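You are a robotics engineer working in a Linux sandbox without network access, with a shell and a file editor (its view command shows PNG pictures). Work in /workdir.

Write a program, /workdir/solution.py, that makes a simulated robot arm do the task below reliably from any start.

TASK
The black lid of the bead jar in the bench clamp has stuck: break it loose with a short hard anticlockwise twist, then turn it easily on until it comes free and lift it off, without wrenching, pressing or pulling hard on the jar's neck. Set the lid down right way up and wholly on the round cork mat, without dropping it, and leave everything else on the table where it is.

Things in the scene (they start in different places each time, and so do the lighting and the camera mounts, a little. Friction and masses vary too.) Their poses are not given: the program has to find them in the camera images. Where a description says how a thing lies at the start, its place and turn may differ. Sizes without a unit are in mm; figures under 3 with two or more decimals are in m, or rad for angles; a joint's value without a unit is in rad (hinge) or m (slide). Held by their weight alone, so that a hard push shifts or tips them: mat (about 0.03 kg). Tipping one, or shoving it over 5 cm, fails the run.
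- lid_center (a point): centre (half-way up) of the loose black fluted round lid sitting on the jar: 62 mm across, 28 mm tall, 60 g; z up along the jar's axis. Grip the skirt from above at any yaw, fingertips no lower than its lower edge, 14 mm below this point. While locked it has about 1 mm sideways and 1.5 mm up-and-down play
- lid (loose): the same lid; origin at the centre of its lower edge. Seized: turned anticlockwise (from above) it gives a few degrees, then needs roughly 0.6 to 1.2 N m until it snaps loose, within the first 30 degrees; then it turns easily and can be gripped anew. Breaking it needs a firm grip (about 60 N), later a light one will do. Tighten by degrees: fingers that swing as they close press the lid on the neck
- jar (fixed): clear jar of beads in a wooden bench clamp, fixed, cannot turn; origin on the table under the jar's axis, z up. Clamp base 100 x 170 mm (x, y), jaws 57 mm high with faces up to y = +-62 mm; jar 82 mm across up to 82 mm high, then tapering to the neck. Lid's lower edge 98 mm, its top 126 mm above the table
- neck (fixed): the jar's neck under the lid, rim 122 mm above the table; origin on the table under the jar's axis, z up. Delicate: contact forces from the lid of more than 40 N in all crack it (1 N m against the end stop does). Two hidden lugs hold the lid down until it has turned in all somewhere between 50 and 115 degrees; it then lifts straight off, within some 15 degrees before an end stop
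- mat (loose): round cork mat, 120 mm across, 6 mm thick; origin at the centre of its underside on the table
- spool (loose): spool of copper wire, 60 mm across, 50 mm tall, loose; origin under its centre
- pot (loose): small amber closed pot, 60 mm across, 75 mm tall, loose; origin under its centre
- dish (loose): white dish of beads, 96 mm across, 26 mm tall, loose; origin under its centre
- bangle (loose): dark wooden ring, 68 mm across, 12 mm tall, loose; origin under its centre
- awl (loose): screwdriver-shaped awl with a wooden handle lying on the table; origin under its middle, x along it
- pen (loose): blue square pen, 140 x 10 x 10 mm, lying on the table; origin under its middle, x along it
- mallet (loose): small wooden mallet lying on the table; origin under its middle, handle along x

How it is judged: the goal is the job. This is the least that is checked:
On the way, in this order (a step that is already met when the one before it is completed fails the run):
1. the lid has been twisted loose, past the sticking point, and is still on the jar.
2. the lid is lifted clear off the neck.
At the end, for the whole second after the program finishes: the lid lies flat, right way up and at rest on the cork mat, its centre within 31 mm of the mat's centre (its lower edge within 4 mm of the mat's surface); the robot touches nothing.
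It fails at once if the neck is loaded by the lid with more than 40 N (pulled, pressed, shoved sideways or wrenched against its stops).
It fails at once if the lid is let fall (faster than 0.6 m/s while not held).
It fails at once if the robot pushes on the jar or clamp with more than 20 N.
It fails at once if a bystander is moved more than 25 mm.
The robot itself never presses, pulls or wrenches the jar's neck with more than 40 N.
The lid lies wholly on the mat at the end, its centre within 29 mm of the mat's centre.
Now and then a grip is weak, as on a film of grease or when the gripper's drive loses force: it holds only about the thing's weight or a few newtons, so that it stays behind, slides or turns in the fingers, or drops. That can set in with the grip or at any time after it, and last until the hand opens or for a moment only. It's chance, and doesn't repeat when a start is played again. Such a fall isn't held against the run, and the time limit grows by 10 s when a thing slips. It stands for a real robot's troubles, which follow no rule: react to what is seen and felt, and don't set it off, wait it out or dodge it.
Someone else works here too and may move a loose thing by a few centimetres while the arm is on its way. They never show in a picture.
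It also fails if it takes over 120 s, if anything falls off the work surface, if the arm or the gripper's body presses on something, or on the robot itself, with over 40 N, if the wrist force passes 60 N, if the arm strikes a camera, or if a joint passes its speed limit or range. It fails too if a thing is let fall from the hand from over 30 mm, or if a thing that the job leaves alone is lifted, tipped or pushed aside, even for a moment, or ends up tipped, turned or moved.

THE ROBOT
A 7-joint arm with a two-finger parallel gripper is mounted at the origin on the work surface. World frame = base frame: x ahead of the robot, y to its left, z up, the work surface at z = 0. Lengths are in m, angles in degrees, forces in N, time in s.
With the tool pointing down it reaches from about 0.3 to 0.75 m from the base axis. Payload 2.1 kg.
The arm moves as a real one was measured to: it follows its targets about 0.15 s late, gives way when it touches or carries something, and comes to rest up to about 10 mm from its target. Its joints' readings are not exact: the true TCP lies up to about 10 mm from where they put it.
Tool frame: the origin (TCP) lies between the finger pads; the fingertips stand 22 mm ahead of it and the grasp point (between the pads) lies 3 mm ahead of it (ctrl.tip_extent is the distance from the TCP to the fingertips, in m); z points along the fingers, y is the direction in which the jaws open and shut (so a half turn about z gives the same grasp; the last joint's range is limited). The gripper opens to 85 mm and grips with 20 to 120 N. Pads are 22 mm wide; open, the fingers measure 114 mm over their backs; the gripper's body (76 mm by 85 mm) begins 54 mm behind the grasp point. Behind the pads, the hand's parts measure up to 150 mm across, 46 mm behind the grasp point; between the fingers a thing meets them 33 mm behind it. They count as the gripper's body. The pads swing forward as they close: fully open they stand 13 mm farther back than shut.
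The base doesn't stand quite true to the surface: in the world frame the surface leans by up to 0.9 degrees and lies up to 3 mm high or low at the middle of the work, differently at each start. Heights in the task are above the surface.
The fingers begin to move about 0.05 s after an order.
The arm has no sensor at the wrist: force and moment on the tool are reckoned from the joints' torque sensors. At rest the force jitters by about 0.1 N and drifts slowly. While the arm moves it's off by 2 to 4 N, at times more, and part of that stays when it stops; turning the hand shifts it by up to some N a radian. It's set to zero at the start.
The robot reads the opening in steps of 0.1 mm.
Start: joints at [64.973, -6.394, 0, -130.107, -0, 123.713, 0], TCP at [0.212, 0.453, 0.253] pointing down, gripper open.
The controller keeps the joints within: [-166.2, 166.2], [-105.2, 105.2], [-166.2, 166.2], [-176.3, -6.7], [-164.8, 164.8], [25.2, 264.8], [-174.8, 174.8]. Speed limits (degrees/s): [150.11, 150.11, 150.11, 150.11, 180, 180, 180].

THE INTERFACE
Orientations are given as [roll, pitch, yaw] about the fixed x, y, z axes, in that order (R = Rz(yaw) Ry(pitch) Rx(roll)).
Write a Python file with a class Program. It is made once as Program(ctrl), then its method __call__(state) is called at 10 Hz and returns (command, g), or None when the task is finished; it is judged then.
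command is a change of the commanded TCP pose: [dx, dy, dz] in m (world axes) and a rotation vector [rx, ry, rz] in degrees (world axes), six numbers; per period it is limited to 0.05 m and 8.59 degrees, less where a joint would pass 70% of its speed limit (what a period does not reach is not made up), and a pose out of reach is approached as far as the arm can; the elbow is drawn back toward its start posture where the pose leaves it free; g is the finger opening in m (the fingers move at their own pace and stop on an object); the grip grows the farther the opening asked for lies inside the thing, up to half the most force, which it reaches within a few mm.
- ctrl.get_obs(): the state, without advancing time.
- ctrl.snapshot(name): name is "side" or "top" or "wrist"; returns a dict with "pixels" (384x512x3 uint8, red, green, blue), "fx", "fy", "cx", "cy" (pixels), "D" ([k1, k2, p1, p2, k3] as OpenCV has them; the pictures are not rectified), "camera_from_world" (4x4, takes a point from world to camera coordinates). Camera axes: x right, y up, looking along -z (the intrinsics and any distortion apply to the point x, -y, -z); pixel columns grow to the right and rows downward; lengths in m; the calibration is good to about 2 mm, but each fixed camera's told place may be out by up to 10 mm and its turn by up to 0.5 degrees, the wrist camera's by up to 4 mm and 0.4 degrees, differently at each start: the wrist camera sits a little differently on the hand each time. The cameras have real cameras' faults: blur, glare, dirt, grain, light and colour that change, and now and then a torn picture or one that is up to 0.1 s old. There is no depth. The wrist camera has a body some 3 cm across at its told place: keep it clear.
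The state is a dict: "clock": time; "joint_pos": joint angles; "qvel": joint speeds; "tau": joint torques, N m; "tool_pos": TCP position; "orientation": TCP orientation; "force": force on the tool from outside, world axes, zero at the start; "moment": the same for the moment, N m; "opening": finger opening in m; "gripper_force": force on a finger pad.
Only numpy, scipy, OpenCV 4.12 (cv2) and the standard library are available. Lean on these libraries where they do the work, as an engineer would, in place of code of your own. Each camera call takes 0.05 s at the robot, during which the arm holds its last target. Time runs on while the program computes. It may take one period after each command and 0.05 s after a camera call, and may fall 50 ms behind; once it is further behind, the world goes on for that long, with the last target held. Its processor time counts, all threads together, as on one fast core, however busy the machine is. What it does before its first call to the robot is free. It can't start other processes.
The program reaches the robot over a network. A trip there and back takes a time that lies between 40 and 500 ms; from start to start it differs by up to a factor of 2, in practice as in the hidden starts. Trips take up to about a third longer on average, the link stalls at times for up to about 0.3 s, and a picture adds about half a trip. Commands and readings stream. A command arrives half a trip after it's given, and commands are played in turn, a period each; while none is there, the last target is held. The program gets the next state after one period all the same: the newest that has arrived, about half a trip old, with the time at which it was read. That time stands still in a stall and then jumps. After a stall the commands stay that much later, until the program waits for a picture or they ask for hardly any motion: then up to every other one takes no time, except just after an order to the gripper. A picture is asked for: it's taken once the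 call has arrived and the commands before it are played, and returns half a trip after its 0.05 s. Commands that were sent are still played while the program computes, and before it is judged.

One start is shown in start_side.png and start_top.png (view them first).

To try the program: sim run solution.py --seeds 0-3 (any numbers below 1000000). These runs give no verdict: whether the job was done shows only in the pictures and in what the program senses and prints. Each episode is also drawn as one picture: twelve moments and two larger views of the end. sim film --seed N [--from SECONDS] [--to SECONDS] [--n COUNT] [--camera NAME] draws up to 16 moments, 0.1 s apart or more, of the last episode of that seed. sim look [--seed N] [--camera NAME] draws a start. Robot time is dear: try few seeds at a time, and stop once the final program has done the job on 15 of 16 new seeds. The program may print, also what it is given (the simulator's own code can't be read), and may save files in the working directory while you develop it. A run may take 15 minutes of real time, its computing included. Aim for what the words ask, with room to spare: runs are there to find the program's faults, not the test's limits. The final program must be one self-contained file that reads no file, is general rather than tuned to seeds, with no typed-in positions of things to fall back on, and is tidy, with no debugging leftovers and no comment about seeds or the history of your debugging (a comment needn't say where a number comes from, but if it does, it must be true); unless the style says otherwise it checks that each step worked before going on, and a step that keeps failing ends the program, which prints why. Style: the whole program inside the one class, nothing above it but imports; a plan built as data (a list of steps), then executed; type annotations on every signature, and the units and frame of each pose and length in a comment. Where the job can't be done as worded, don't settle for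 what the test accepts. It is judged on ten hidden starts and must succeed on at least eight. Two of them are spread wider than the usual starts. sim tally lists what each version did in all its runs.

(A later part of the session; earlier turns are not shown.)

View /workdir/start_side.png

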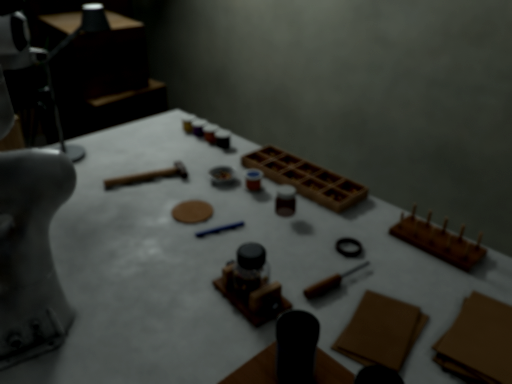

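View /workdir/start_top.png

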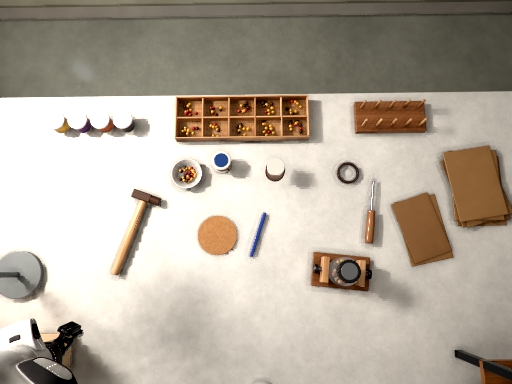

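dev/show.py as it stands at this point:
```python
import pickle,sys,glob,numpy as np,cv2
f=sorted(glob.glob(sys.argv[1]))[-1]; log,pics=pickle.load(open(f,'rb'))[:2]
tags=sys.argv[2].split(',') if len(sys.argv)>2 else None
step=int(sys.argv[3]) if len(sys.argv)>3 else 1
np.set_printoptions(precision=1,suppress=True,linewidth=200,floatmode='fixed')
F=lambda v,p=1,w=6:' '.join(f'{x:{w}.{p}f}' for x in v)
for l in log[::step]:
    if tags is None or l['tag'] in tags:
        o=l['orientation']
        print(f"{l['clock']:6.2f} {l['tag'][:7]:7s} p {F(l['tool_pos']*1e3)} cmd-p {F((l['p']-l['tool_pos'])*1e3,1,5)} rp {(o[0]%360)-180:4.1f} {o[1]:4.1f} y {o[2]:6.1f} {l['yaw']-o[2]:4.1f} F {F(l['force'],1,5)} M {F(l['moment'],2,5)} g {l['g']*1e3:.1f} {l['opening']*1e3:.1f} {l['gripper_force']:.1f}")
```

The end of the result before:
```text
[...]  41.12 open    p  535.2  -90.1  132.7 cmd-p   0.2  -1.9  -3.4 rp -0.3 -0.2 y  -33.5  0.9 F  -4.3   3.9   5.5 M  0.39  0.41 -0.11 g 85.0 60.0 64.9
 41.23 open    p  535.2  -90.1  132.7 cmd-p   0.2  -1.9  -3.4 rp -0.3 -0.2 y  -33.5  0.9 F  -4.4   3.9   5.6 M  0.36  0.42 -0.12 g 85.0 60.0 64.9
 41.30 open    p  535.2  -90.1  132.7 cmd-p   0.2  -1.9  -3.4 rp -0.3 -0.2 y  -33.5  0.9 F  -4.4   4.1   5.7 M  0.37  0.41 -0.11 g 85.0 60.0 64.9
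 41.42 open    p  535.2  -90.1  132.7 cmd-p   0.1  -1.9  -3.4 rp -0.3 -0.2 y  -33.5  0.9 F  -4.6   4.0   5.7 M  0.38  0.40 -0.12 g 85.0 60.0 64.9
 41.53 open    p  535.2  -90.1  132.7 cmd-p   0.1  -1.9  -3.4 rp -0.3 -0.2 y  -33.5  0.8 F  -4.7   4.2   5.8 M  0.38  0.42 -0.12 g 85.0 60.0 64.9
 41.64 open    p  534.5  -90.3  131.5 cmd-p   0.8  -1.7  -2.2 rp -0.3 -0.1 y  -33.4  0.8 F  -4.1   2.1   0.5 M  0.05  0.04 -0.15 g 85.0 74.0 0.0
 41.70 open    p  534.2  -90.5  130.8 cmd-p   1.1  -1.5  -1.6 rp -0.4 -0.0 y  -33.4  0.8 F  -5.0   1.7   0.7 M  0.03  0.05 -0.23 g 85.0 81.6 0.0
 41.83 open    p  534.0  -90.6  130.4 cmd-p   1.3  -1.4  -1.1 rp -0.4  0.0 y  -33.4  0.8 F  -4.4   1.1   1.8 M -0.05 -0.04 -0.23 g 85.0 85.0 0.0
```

```bash
cd /workdir; python3 -c "import matplotlib; print(matplotlib.__version__)"; python3 dev/show.py 'data/p1_*' close,touch,up,down,grip 2 | cut -c1-170| head -120
python3 -c "
import pickle,glob,cv2,numpy as np
log,pics=pickle.load(open(glob.glob('data/p1*')[0],'rb'))
ims=[p['pixels'][:,:,::-1] for p in pics if p['name']=='wrist']+[p['pixels'][:,:,::-1] for p in pics if p['name']=='side'][1:]
ims=[cv2.resize(i,None,fx=1.3,fy=1.3) for i in ims]
cv2.imwrite('/tmp/w.png',np.vstack([np.hstack(ims[:3]),np.hstack(ims[3:6])]))"
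```

View /tmp/w.png

```text
 14.62 close   p  531.1  -91.7  184.5 cmd-p   4.1   0.1   0.1 rp -0.7 -0.5 y  -67.8  0.2 F  -4.3   3.4  -0.3 M  0.15  0.03 -0.33 g 20.0 85.0 0.0
 14.85 close   p  531.1  -91.7  184.5 cmd-p   4.1   0.1   0.1 rp -0.7 -0.5 y  -67.8  0.2 F  -4.3   3.5  -0.2 M  0.14  0.01 -0.34 g 20.0 85.0 0.0
 15.06 close   p  531.1  -91.7  184.5 cmd-p   4.1   0.1   0.1 rp -0.7 -0.5 y  -67.8  0.2 F  -4.5   3.4  -0.4 M  0.14  0.04 -0.36 g 20.0 57.3 0.0
 15.26 close   p  531.1  -91.7  184.4 cmd-p   4.1   0.1   0.1 rp -0.7 -0.4 y  -67.8  0.2 F  -4.5   3.2  -0.4 M  0.14  0.03 -0.36 g 20.0 26.4 0.0
 15.45 close   p  531.1  -91.7  184.4 cmd-p   4.1   0.1   0.1 rp -0.7 -0.4 y  -67.8  0.2 F  -4.4   3.1  -0.3 M  0.14  0.03 -0.35 g 20.0 20.0 0.0
 15.65 close   p  531.1  -91.6  184.4 cmd-p   4.1   0.0   0.1 rp -0.6 -0.4 y  -67.8  0.2 F  -4.6   3.0  -0.4 M  0.15  0.03 -0.37 g 20.0 20.0 0.0
 15.85 touch   p  531.1  -91.6  184.4 cmd-p   4.1   0.0  -1.9 rp -0.6 -0.4 y  -67.8  0.2 F  -4.9   3.2  -0.4 M  0.14  0.04 -0.39 g 20.0 20.0 0.0
 16.02 touch   p  531.1  -91.6  184.4 cmd-p   4.1   0.0  -3.9 rp -0.6 -0.4 y  -67.8  0.2 F  -5.1   3.1  -0.4 M  0.14  0.04 -0.41 g 20.0 20.0 0.0
 16.24 touch   p  531.1  -91.6  184.4 cmd-p   4.1  -0.0  -5.9 rp -0.6 -0.4 y  -67.8  0.2 F  -5.2   3.0  -0.3 M  0.14  0.04 -0.41 g 20.0 20.0 0.0
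 16.43 touch   p  530.9  -91.5  183.5 cmd-p   4.4  -0.0  -6.9 rp -0.7 -0.4 y  -67.8  0.2 F  -5.0   2.5   0.4 M  0.07  0.03 -0.39 g 20.0 20.0 0.0
 16.66 touch   p  530.2  -91.4  181.0 cmd-p   5.0  -0.1  -6.4 rp -1.0 -0.2 y  -67.8  0.2 F  -5.5   4.3   1.4 M  0.01  0.04 -0.43 g 20.0 20.0 0.0
 16.83 touch   p  529.7  -91.4  179.4 cmd-p   5.5  -0.2  -6.8 rp -1.1 -0.1 y  -67.8  0.2 F  -5.9   3.7   1.4 M  0.01  0.04 -0.46 g 20.0 20.0 0.0
 17.05 touch   p  529.4  -91.3  177.5 cmd-p   5.8  -0.3  -6.9 rp -1.2 -0.1 y  -67.8  0.2 F  -5.3   3.6   1.7 M -0.01  0.02 -0.42 g 20.0 20.0 0.0
 17.22 touch   p  529.6  -91.4  175.9 cmd-p   5.6  -0.2  -7.3 rp -1.3 -0.0 y  -67.8  0.2 F  -5.5   5.0   1.5 M  0.04  0.03 -0.43 g 20.0 20.0 0.0
 17.45 touch   p  529.9  -91.4  173.6 cmd-p   5.3  -0.2  -7.0 rp -1.3 -0.0 y  -67.8  0.2 F  -4.7   4.5   0.9 M  0.07  0.01 -0.36 g 20.0 20.0 0.0
 17.65 touch   p  530.2  -91.5  171.7 cmd-p   5.0  -0.1  -7.1 rp -1.3 -0.0 y  -67.8  0.2 F  -5.0   4.1   0.6 M  0.08  0.01 -0.39 g 20.0 20.0 0.0
 17.82 touch   p  530.5  -91.5  170.0 cmd-p   4.7  -0.1  -7.5 rp -1.3  0.0 y  -67.8  0.2 F  -4.7   6.1   1.4 M  0.07  0.00 -0.36 g 20.0 20.0 0.0
 18.04 touch   p  530.7  -91.6  167.9 cmd-p   4.5  -0.0  -7.3 rp -1.4  0.0 y  -67.8  0.2 F  -5.5   5.2   1.0 M  0.09  0.03 -0.43 g 20.0 20.0 0.0
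 18.24 touch   p  530.8  -91.6  165.9 cmd-p   4.5  -0.0  -7.3 rp -1.4  0.0 y  -67.8  0.2 F  -4.6   2.9   1.8 M -0.04 -0.00 -0.37 g 20.0 20.0 0.0
 18.43 touch   p  530.8  -91.6  164.0 cmd-p   4.5  -0.0  -7.4 rp -1.4  0.0 y  -67.8  0.2 F  -5.5   3.3   1.6 M -0.03  0.02 -0.44 g 20.0 20.0 0.0
 18.65 touch   p  530.7  -91.6  161.8 cmd-p   4.5  -0.0  -7.3 rp -1.4  0.0 y  -67.8  0.2 F  -4.5   3.3   1.4 M  0.01 -0.01 -0.36 g 20.0 20.0 0.0
 18.85 touch   p  530.8  -91.6  159.8 cmd-p   4.5  -0.0  -7.3 rp -1.4  0.0 y  -67.8  0.2 F  -3.8   2.6   0.9 M  0.02 -0.01 -0.31 g 20.0 20.0 0.0
 19.03 touch   p  530.8  -91.6  158.0 cmd-p   4.5  -0.0  -7.5 rp -1.4  0.0 y  -67.8  0.2 F  -4.3   1.7   0.8 M  0.01 -0.00 -0.34 g 20.0 20.0 0.0
 19.25 touch   p  530.8  -91.6  155.9 cmd-p   4.5  -0.0  -7.3 rp -1.4  0.0 y  -67.8  0.2 F  -4.1   2.3   1.5 M -0.02 -0.01 -0.33 g 20.0 20.0 0.0
 19.45 touch   p  530.8  -91.6  153.9 cmd-p   4.5  -0.0  -7.3 rp -1.4  0.0 y  -67.8  0.2 F  -3.5   2.0   0.5 M  0.04 -0.03 -0.28 g 20.0 20.0 0.0
 19.64 touch   p  530.9  -91.6  152.9 cmd-p   4.3  -0.0  -8.4 rp -1.3  0.0 y  -67.8  0.2 F  -4.8   2.5   2.9 M  0.09  0.19 -0.32 g 20.0 20.0 1.0
 19.84 touch   p  530.9  -91.6  152.9 cmd-p   4.3  -0.0 -10.3 rp -1.3  0.0 y  -67.8  0.2 F  -5.7   2.3   4.6 M  0.13  0.33 -0.34 g 20.0 20.0 2.1
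 20.04 touch   p  530.9  -91.6  152.8 cmd-p   4.3  -0.0 -10.2 rp -1.3 -0.0 y  -67.8  0.2 F  -6.3   2.3   6.9 M  0.17  0.51 -0.35 g 20.0 20.0 3.2
 20.26 touch   p  530.9  -91.6  152.7 cmd-p   4.3  -0.0 -10.1 rp -1.3 -0.0 y  -67.8  0.2 F  -7.2   2.4   9.1 M  0.23  0.70 -0.35 g 20.0 20.0 4.4
 20.45 touch   p  530.9  -91.6  152.7 cmd-p   4.3  -0.0 -10.1 rp -1.3 -0.0 y  -67.8  0.2 F  -7.4   2.6   9.7 M  0.26  0.77 -0.34 g 20.0 20.0 4.8
 20.64 touch   p  530.9  -91.6  152.7 cmd-p   4.3  -0.0 -10.1 rp -1.3 -0.0 y  -67.8  0.2 F  -7.3   2.5   9.7 M  0.25  0.78 -0.34 g 20.0 20.0 4.8
 20.85 up      p  530.9  -91.6  152.7 cmd-p   4.3  -0.0  21.4 rp -1.3 -0.0 y  -67.8  0.2 F  -7.4   2.4   9.8 M  0.24  0.77 -0.35 g 20.0 20.0 4.8
 21.05 up      p  530.9  -91.6  152.6 cmd-p   4.3  -0.0  31.9 rp -1.3 -0.0 y  -67.8  0.2 F  -7.4   2.4   9.8 M  0.24  0.77 -0.34 g 85.0 20.0 4.8
 21.25 up      p  531.5  -91.7  153.2 cmd-p   3.7   0.1  31.3 rp -1.2 -0.0 y  -67.8  0.2 F  -5.2   2.4  -1.1 M  0.13  0.07 -0.39 g 85.0 20.0 0.0
 21.45 up      p  541.2  -93.2  171.8 cmd-p  -6.0   1.6  12.8 rp  0.2 -0.9 y  -67.8  0.2 F  -4.5   4.8   0.0 M  0.19  0.01 -0.39 g 85.0 27.1 0.0
 21.62 up      p  540.4  -93.0  184.5 cmd-p  -5.2   1.4   0.1 rp  0.4 -1.0 y  -67.9  0.2 F  -4.3   3.1   0.3 M  0.17  0.07 -0.33 g 85.0 53.1 0.0
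 21.84 up      p  538.4  -92.7  182.8 cmd-p  -3.2   1.1   1.7 rp  0.1 -0.8 y  -67.8  0.2 F  -3.3   5.0   0.5 M  0.10  0.02 -0.22 g 85.0 83.3 0.0
 22.04 down    p  538.4  -92.7  182.8 cmd-p  -3.3   1.1   0.5 rp  0.1 -0.8 y  -67.8  0.2 F  -3.6   4.5   0.2 M  0.13  0.03 -0.26 g 85.0 85.0 0.0
 22.23 down    p  538.4  -92.7  182.8 cmd-p  -4.5   1.2  -9.1 rp  0.1 -0.8 y  -67.8  0.2 F  -3.5   4.5   0.4 M  0.12  0.02 -0.27 g 85.0 85.0 0.0
 22.45 down    p  538.3  -92.7  182.8 cmd-p  -6.5   1.4 -24.6 rp  0.1 -0.8 y  -67.8  0.2 F  -3.6   4.5   0.4 M  0.11  0.02 -0.27 g 85.0 85.0 0.0
 22.65 down    p  536.3  -92.4  180.8 cmd-p  -6.5   1.3 -38.1 rp -0.1 -0.7 y  -67.8  0.2 F  -4.2   5.0   1.5 M  0.06  0.01 -0.33 g 85.0 85.0 0.0
 22.86 down    p  528.8  -91.3  170.8 cmd-p  -0.2   0.3 -37.7 rp -1.1 -0.1 y  -67.9  0.2 F  -3.5   4.9   2.1 M  0.01 -0.00 -0.25 g 85.0 85.0 0.0
 23.05 down    p  525.7  -90.9  154.8 cmd-p   2.7  -0.0 -23.0 rp -1.5  0.1 y  -67.9  0.2 F  -5.6   5.8   1.4 M  0.05  0.02 -0.42 g 85.0 85.0 0.0
 23.26 down    p  524.2  -90.8  138.7 cmd-p   4.1  -0.1  -6.9 rp -1.5  0.2 y  -67.9  0.2 F  -3.6   3.8   0.6 M  0.04 -0.02 -0.28 g 85.0 85.0 0.0
 23.45 down    p  524.1  -90.9  132.6 cmd-p   4.3  -0.1  -0.8 rp -1.4  0.1 y  -67.9  0.2 F  -3.8   4.3   0.5 M  0.07 -0.03 -0.29 g 85.0 85.0 0.0
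 23.65 down    p  524.5  -90.9  132.5 cmd-p   3.8   0.0  -0.7 rp -1.4  0.1 y  -67.8  0.2 F  -4.0   4.7   0.8 M  0.09 -0.01 -0.31 g 85.0 85.0 0.0
 23.84 down    p  524.6  -90.9  132.5 cmd-p   5.5  -0.3  -1.3 rp -1.4  0.0 y  -67.8  0.2 F  -3.8   4.5   0.6 M  0.10 -0.02 -0.28 g 85.0 85.0 0.0
 24.05 down    p  524.6  -90.9  132.5 cmd-p  10.7  -1.1  -3.2 rp -1.4  0.0 y  -67.8  0.2 F  -3.9   4.6   0.5 M  0.11 -0.02 -0.29 g 85.0 85.0 0.0
 24.25 down    p  524.6  -90.9  132.5 cmd-p  10.7  -1.1  -3.2 rp -1.4  0.0 y  -67.8  0.2 F  -4.1   4.6   0.7 M  0.10 -0.01 -0.32 g 85.0 85.0 0.0
 24.45 down    p  525.6  -91.0  132.5 cmd-p   9.7  -1.0  -3.2 rp -1.2 -0.1 y  -67.8  0.2 F  -5.2   4.6   0.3 M  0.13  0.02 -0.40 g 85.0 85.0 0.0
 24.66 down    p  527.8  -91.3  131.1 cmd-p   7.5  -0.7  -1.8 rp -1.1 -0.1 y  -67.8  0.2 F  -4.0   4.8   0.1 M  0.15 -0.00 -0.30 g 85.0 85.0 0.0
 24.85 down    p  528.4  -91.5  130.6 cmd-p   6.9  -0.5  -1.3 rp -1.1 -0.1 y  -67.8  0.2 F  -4.6   4.5   0.8 M  0.08  0.02 -0.35 g 85.0 85.0 0.0
 25.98 grip    p  528.5  -91.5  130.7 cmd-p   6.8  -0.5  -1.4 rp -1.1 -0.1 y  -67.8  0.2 F  -4.2   4.8   0.5 M  0.11  0.00 -0.32 g 68.0 85.0 0.0
 26.16 grip    p  528.5  -91.5  130.7 cmd-p   6.8  -0.5  -1.4 rp -1.1 -0.1 y  -67.8  0.2 F  -4.3   4.7   0.5 M  0.11  0.01 -0.33 g 68.0 85.0 0.0
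 26.37 grip    p  530.5  -91.1  131.8 cmd-p   4.8  -0.9  -2.5 rp -0.8 -0.3 y  -67.8  0.1 F  -3.7   5.2  -0.0 M  0.20 -0.01 -0.30 g 68.0 68.0 0.0
 26.57 grip    p  530.1  -91.6  130.9 cmd-p   5.2  -0.4  -1.6 rp -0.9 -0.2 y  -67.8  0.2 F  -3.7   4.1  -0.4 M  0.21 -0.06 -0.30 g 67.0 68.0 0.1
 26.76 grip    p  530.1  -91.6  130.8 cmd-p   5.2  -0.4  -1.6 rp -0.9 -0.2 y  -67.8  0.2 F  -3.8   3.8   0.0 M  0.16 -0.06 -0.32 g 67.0 68.0 0.1
 26.97 grip    p  530.5  -91.5  131.0 cmd-p   4.8  -0.5  -1.7 rp -0.9 -0.2 y  -67.8  0.2 F  -4.4   4.1  -0.8 M  0.26 -0.02 -0.34 g 67.0 67.0 0.1
 27.17 grip    p  530.5  -91.5  131.0 cmd-p   4.8  -0.5  -1.7 rp -0.9 -0.2 y  -67.8  0.2 F  -4.2   4.0  -0.6 M  0.25 -0.03 -0.34 g 66.0 67.0 0.1
 27.36 grip    p  530.5  -91.5  131.0 cmd-p   4.8  -0.5  -1.7 rp -0.9 -0.2 y  -67.8  0.2 F  -4.2   4.1  -0.9 M  0.28 -0.03 -0.33 g 66.0 67.0 0.1
 27.57 grip    p  530.9  -91.4  131.1 cmd-p   4.4  -0.6  -1.9 rp -0.8 -0.3 y  -67.8  0.2 F  -4.7   3.3  -0.8 M  0.30 -0.07 -0.39 g 66.0 66.0 0.2
 27.77 grip    p  530.9  -91.4  131.1 cmd-p   4.4  -0.6  -1.9 rp -0.8 -0.3 y  -67.8  0.2 F  -4.7   3.4  -0.5 M  0.28 -0.06 -0.40 g 65.0 66.0 0.2
 27.97 grip    p  530.9  -91.4  131.1 cmd-p   4.4  -0.6  -1.9 rp -0.8 -0.3 y  -67.8  0.2 F  -4.6   3.6  -0.6 M  0.28 -0.06 -0.38 g 65.0 66.0 0.2
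 28.17 grip    p  531.4  -91.2  131.3 cmd-p   3.9  -0.8  -2.1 rp -0.8 -0.3 y  -67.8  0.1 F  -3.4   3.4  -0.7 M  0.32 -0.13 -0.31 g 65.0 65.0 0.3
 28.35 grip    p  531.4  -91.2  131.3 cmd-p   3.9  -0.8  -2.1 rp -0.8 -0.3 y  -67.8  0.1 F  -3.2   3.4  -0.8 M  0.33 -0.14 -0.28 g 64.0 65.0 0.3
 28.57 grip    p  531.4  -91.2  131.3 cmd-p   3.9  -0.8  -2.1 rp -0.8 -0.3 y  -67.8  0.1 F  -3.3   3.1  -0.9 M  0.32 -0.13 -0.29 g 64.0 65.0 0.3
 28.77 grip    p  531.8  -91.1  131.5 cmd-p   3.5  -0.9  -2.3 rp -0.7 -0.3 y  -67.8  0.1 F  -3.4   3.8  -0.9 M  0.40 -0.19 -0.34 g 64.0 64.0 0.4
 28.97 grip    p  531.8  -91.1  131.5 cmd-p   3.5  -0.9  -2.3 rp -0.7 -0.3 y  -67.8  0.1 F  -3.4   4.0  -1.1 M  0.44 -0.20 -0.32 g 63.0 64.0 0.4
 29.15 grip    p  531.8  -91.1  131.5 cmd-p   3.5  -0.9  -2.2 rp -0.7 -0.3 y  -67.8  0.1 F  -3.2   4.3  -1.1 M  0.43 -0.19 -0.31 g 63.0 64.0 0.4
 29.38 grip    p  532.2  -91.0  131.7 cmd-p   3.1  -1.0  -2.4 rp -0.7 -0.3 y  -67.7  0.1 F  -4.2   4.7  -0.1 M  0.44 -0.26 -0.40 g 63.0 63.0 0.6
 29.57 grip    p  532.2  -91.0  131.7 cmd-p   3.1  -1.0  -2.4 rp -0.7 -0.3 y  -67.7  0.1 F  -4.1   4.7   0.0 M  0.44 -0.24 -0.39 g 62.0 63.0 0.6
 29.76 grip    p  532.2  -91.0  131.7 cmd-p   3.1  -1.0  -2.4 rp -0.7 -0.3 y  -67.7  0.1 F  -4.2   4.6  -0.1 M  0.44 -0.24 -0.40 g 62.0 63.0 0.6
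 29.98 grip    p  532.6  -90.9  131.9 cmd-p   2.7  -1.1  -2.6 rp -0.6 -0.4 y  -67.7  0.1 F  -4.3   5.0   1.0 M  0.48 -0.14 -0.37 g 62.0 62.1 3.4
 30.18 grip    p  532.6  -90.9  131.9 cmd-p   2.7  -1.1  -2.6 rp -0.6 -0.4 y  -67.7  0.1 F  -4.4   4.9   1.0 M  0.45 -0.12 -0.37 g 61.0 62.1 3.4
 30.36 grip    p  532.6  -90.9  131.9 cmd-p   2.7  -1.1  -2.6 rp -0.6 -0.4 y  -67.7  0.1 F  -4.4   5.0   0.9 M  0.45 -0.12 -0.36 g 61.0 62.1 3.4
 30.57 grip    p  532.8  -91.0  132.2 cmd-p   2.5  -1.0  -2.9 rp -0.6 -0.4 y  -67.7  0.1 F  -4.3   6.1   1.4 M  0.51 -0.03 -0.33 g 61.0 61.3 21.0
 30.77 grip    p  532.8  -91.0  132.1 cmd-p   2.5  -1.0  -2.9 rp -0.6 -0.4 y  -67.7  0.1 F  -4.3   6.2   1.3 M  0.52 -0.03 -0.32 g 60.0 61.3 21.0
 30.97 grip    p  532.8  -91.0  132.2 cmd-p   2.5  -1.0  -2.9 rp -0.6 -0.4 y  -67.7  0.1 F  -4.2   6.1   1.5 M  0.52 -0.03 -0.32 g 60.0 61.3 21.0
 31.17 grip    p  533.0  -91.1  132.4 cmd-p   2.3  -0.9  -3.1 rp -0.5 -0.4 y  -67.7  0.1 F  -4.6   6.1   1.5 M  0.51  0.02 -0.35 g 60.0 60.7 41.8
 31.35 grip    p  533.0  -91.1  132.4 cmd-p   2.3  -0.9  -3.1 rp -0.5 -0.4 y  -67.7  0.1 F  -4.7   6.1   1.5 M  0.54  0.00 -0.36 g 59.0 60.7 41.8
 31.57 grip    p  533.0  -91.1  132.4 cmd-p   2.3  -0.9  -3.1 rp -0.5 -0.4 y  -67.7  0.1 F  -4.7   6.0   1.5 M  0.53  0.01 -0.37 g 59.0 60.7 41.8
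 31.75 grip    p  533.2  -91.2  132.6 cmd-p   2.1  -0.8  -3.3 rp -0.5 -0.4 y  -67.7  0.1 F  -4.7   5.9   0.6 M  0.57  0.02 -0.38 g 59.0 60.2 63.3
 31.96 grip    p  533.2  -91.2  132.6 cmd-p   2.1  -0.8  -3.3 rp -0.5 -0.4 y  -67.7  0.1 F  -4.8   6.0   0.6 M  0.58  0.02 -0.39 g 58.0 60.2 63.3
 32.17 grip    p  533.2  -91.2  132.6 cmd-p   2.1  -0.8  -3.3 rp -0.5 -0.4 y  -67.7  0.1 F  -4.8   6.1   0.7 M  0.58  0.03 -0.38 g 58.0 60.2 63.3
 32.33 grip    p  533.2  -91.2  132.6 cmd-p   2.1  -0.8  -3.3 rp -0.5 -0.4 y  -67.7  0.1 F  -4.8   6.0   0.9 M  0.57  0.04 -0.38 g 58.0 60.2 63.8
 32.58 grip    p  533.2  -91.2  132.6 cmd-p   2.1  -0.8  -3.3 rp -0.5 -0.4 y  -67.7  0.1 F  -4.9   6.0   1.0 M  0.57  0.06 -0.40 g 57.0 60.2 63.8
 32.77 grip    p  533.2  -91.2  132.6 cmd-p   2.1  -0.8  -3.3 rp -0.5 -0.4 y  -67.7  0.1 F  -5.0   6.0   1.0 M  0.56  0.04 -0.38 g 57.0 60.2 63.8
 32.97 grip    p  533.2  -91.2  132.6 cmd-p   2.1  -0.8  -3.3 rp -0.5 -0.4 y  -67.7  0.1 F  -5.0   6.0   1.1 M  0.56  0.06 -0.40 g 57.0 60.2 63.8
 33.16 grip    p  533.2  -91.2  132.6 cmd-p   2.1  -0.8  -3.3 rp -0.5 -0.4 y  -67.7  0.1 F  -5.0   5.9   1.0 M  0.56  0.05 -0.39 g 56.0 60.2 63.8
 33.37 grip    p  533.2  -91.2  132.6 cmd-p   2.1  -0.8  -3.3 rp -0.5 -0.4 y  -67.7  0.1 F  -5.0   5.9   1.1 M  0.57  0.06 -0.40 g 56.0 60.2 63.8
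 33.57 grip    p  533.2  -91.2  132.6 cmd-p   2.1  -0.8  -3.3 rp -0.5 -0.4 y  -67.7  0.1 F  -5.1   5.9   1.1 M  0.55  0.06 -0.40 g 56.0 60.2 63.8
 33.77 grip    p  533.2  -91.2  132.6 cmd-p   2.1  -0.8  -3.3 rp -0.5 -0.4 y  -67.7  0.1 F  -5.0   6.0   1.0 M  0.56  0.05 -0.40 g 55.0 60.2 63.8
 33.96 grip    p  533.2  -91.2  132.6 cmd-p   2.1  -0.8  -3.3 rp -0.5 -0.4 y  -67.7  0.1 F  -5.1   5.9   1.0 M  0.56  0.06 -0.39 g 55.0 60.2 63.8
 34.16 grip    p  533.2  -91.2  132.6 cmd-p   2.1  -0.8  -3.3 rp -0.5 -0.4 y  -67.7  0.1 F  -5.1   5.9   0.9 M  0.56  0.07 -0.40 g 55.0 60.2 63.8
 34.36 grip    p  533.2  -91.2  132.6 cmd-p   2.1  -0.8  -3.3 rp -0.5 -0.4 y  -67.7  0.1 F  -5.1   5.8   1.0 M  0.56  0.05 -0.40 g 54.0 60.2 63.8
 34.58 grip    p  533.2  -91.2  132.6 cmd-p   2.1  -0.8  -3.3 rp -0.5 -0.4 y  -67.7  0.1 F  -5.1   5.9   1.1 M  0.55  0.05 -0.41 g 54.0 60.2 63.8
 34.77 grip    p  533.2  -91.2  132.6 cmd-p   2.1  -0.8  -3.3 rp -0.5 -0.4 y  -67.7  0.1 F  -5.1   5.9   1.0 M  0.57  0.05 -0.40 g 54.0 60.2 63.8
Traceback (most recent call last):
  File "<string>", line 1, in <module>
    import matplotlib; print(matplotlib.__version__)
    ^^^^^^^^^^^^^^^^^
ModuleNotFoundError: No module named 'matplotlib'
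```

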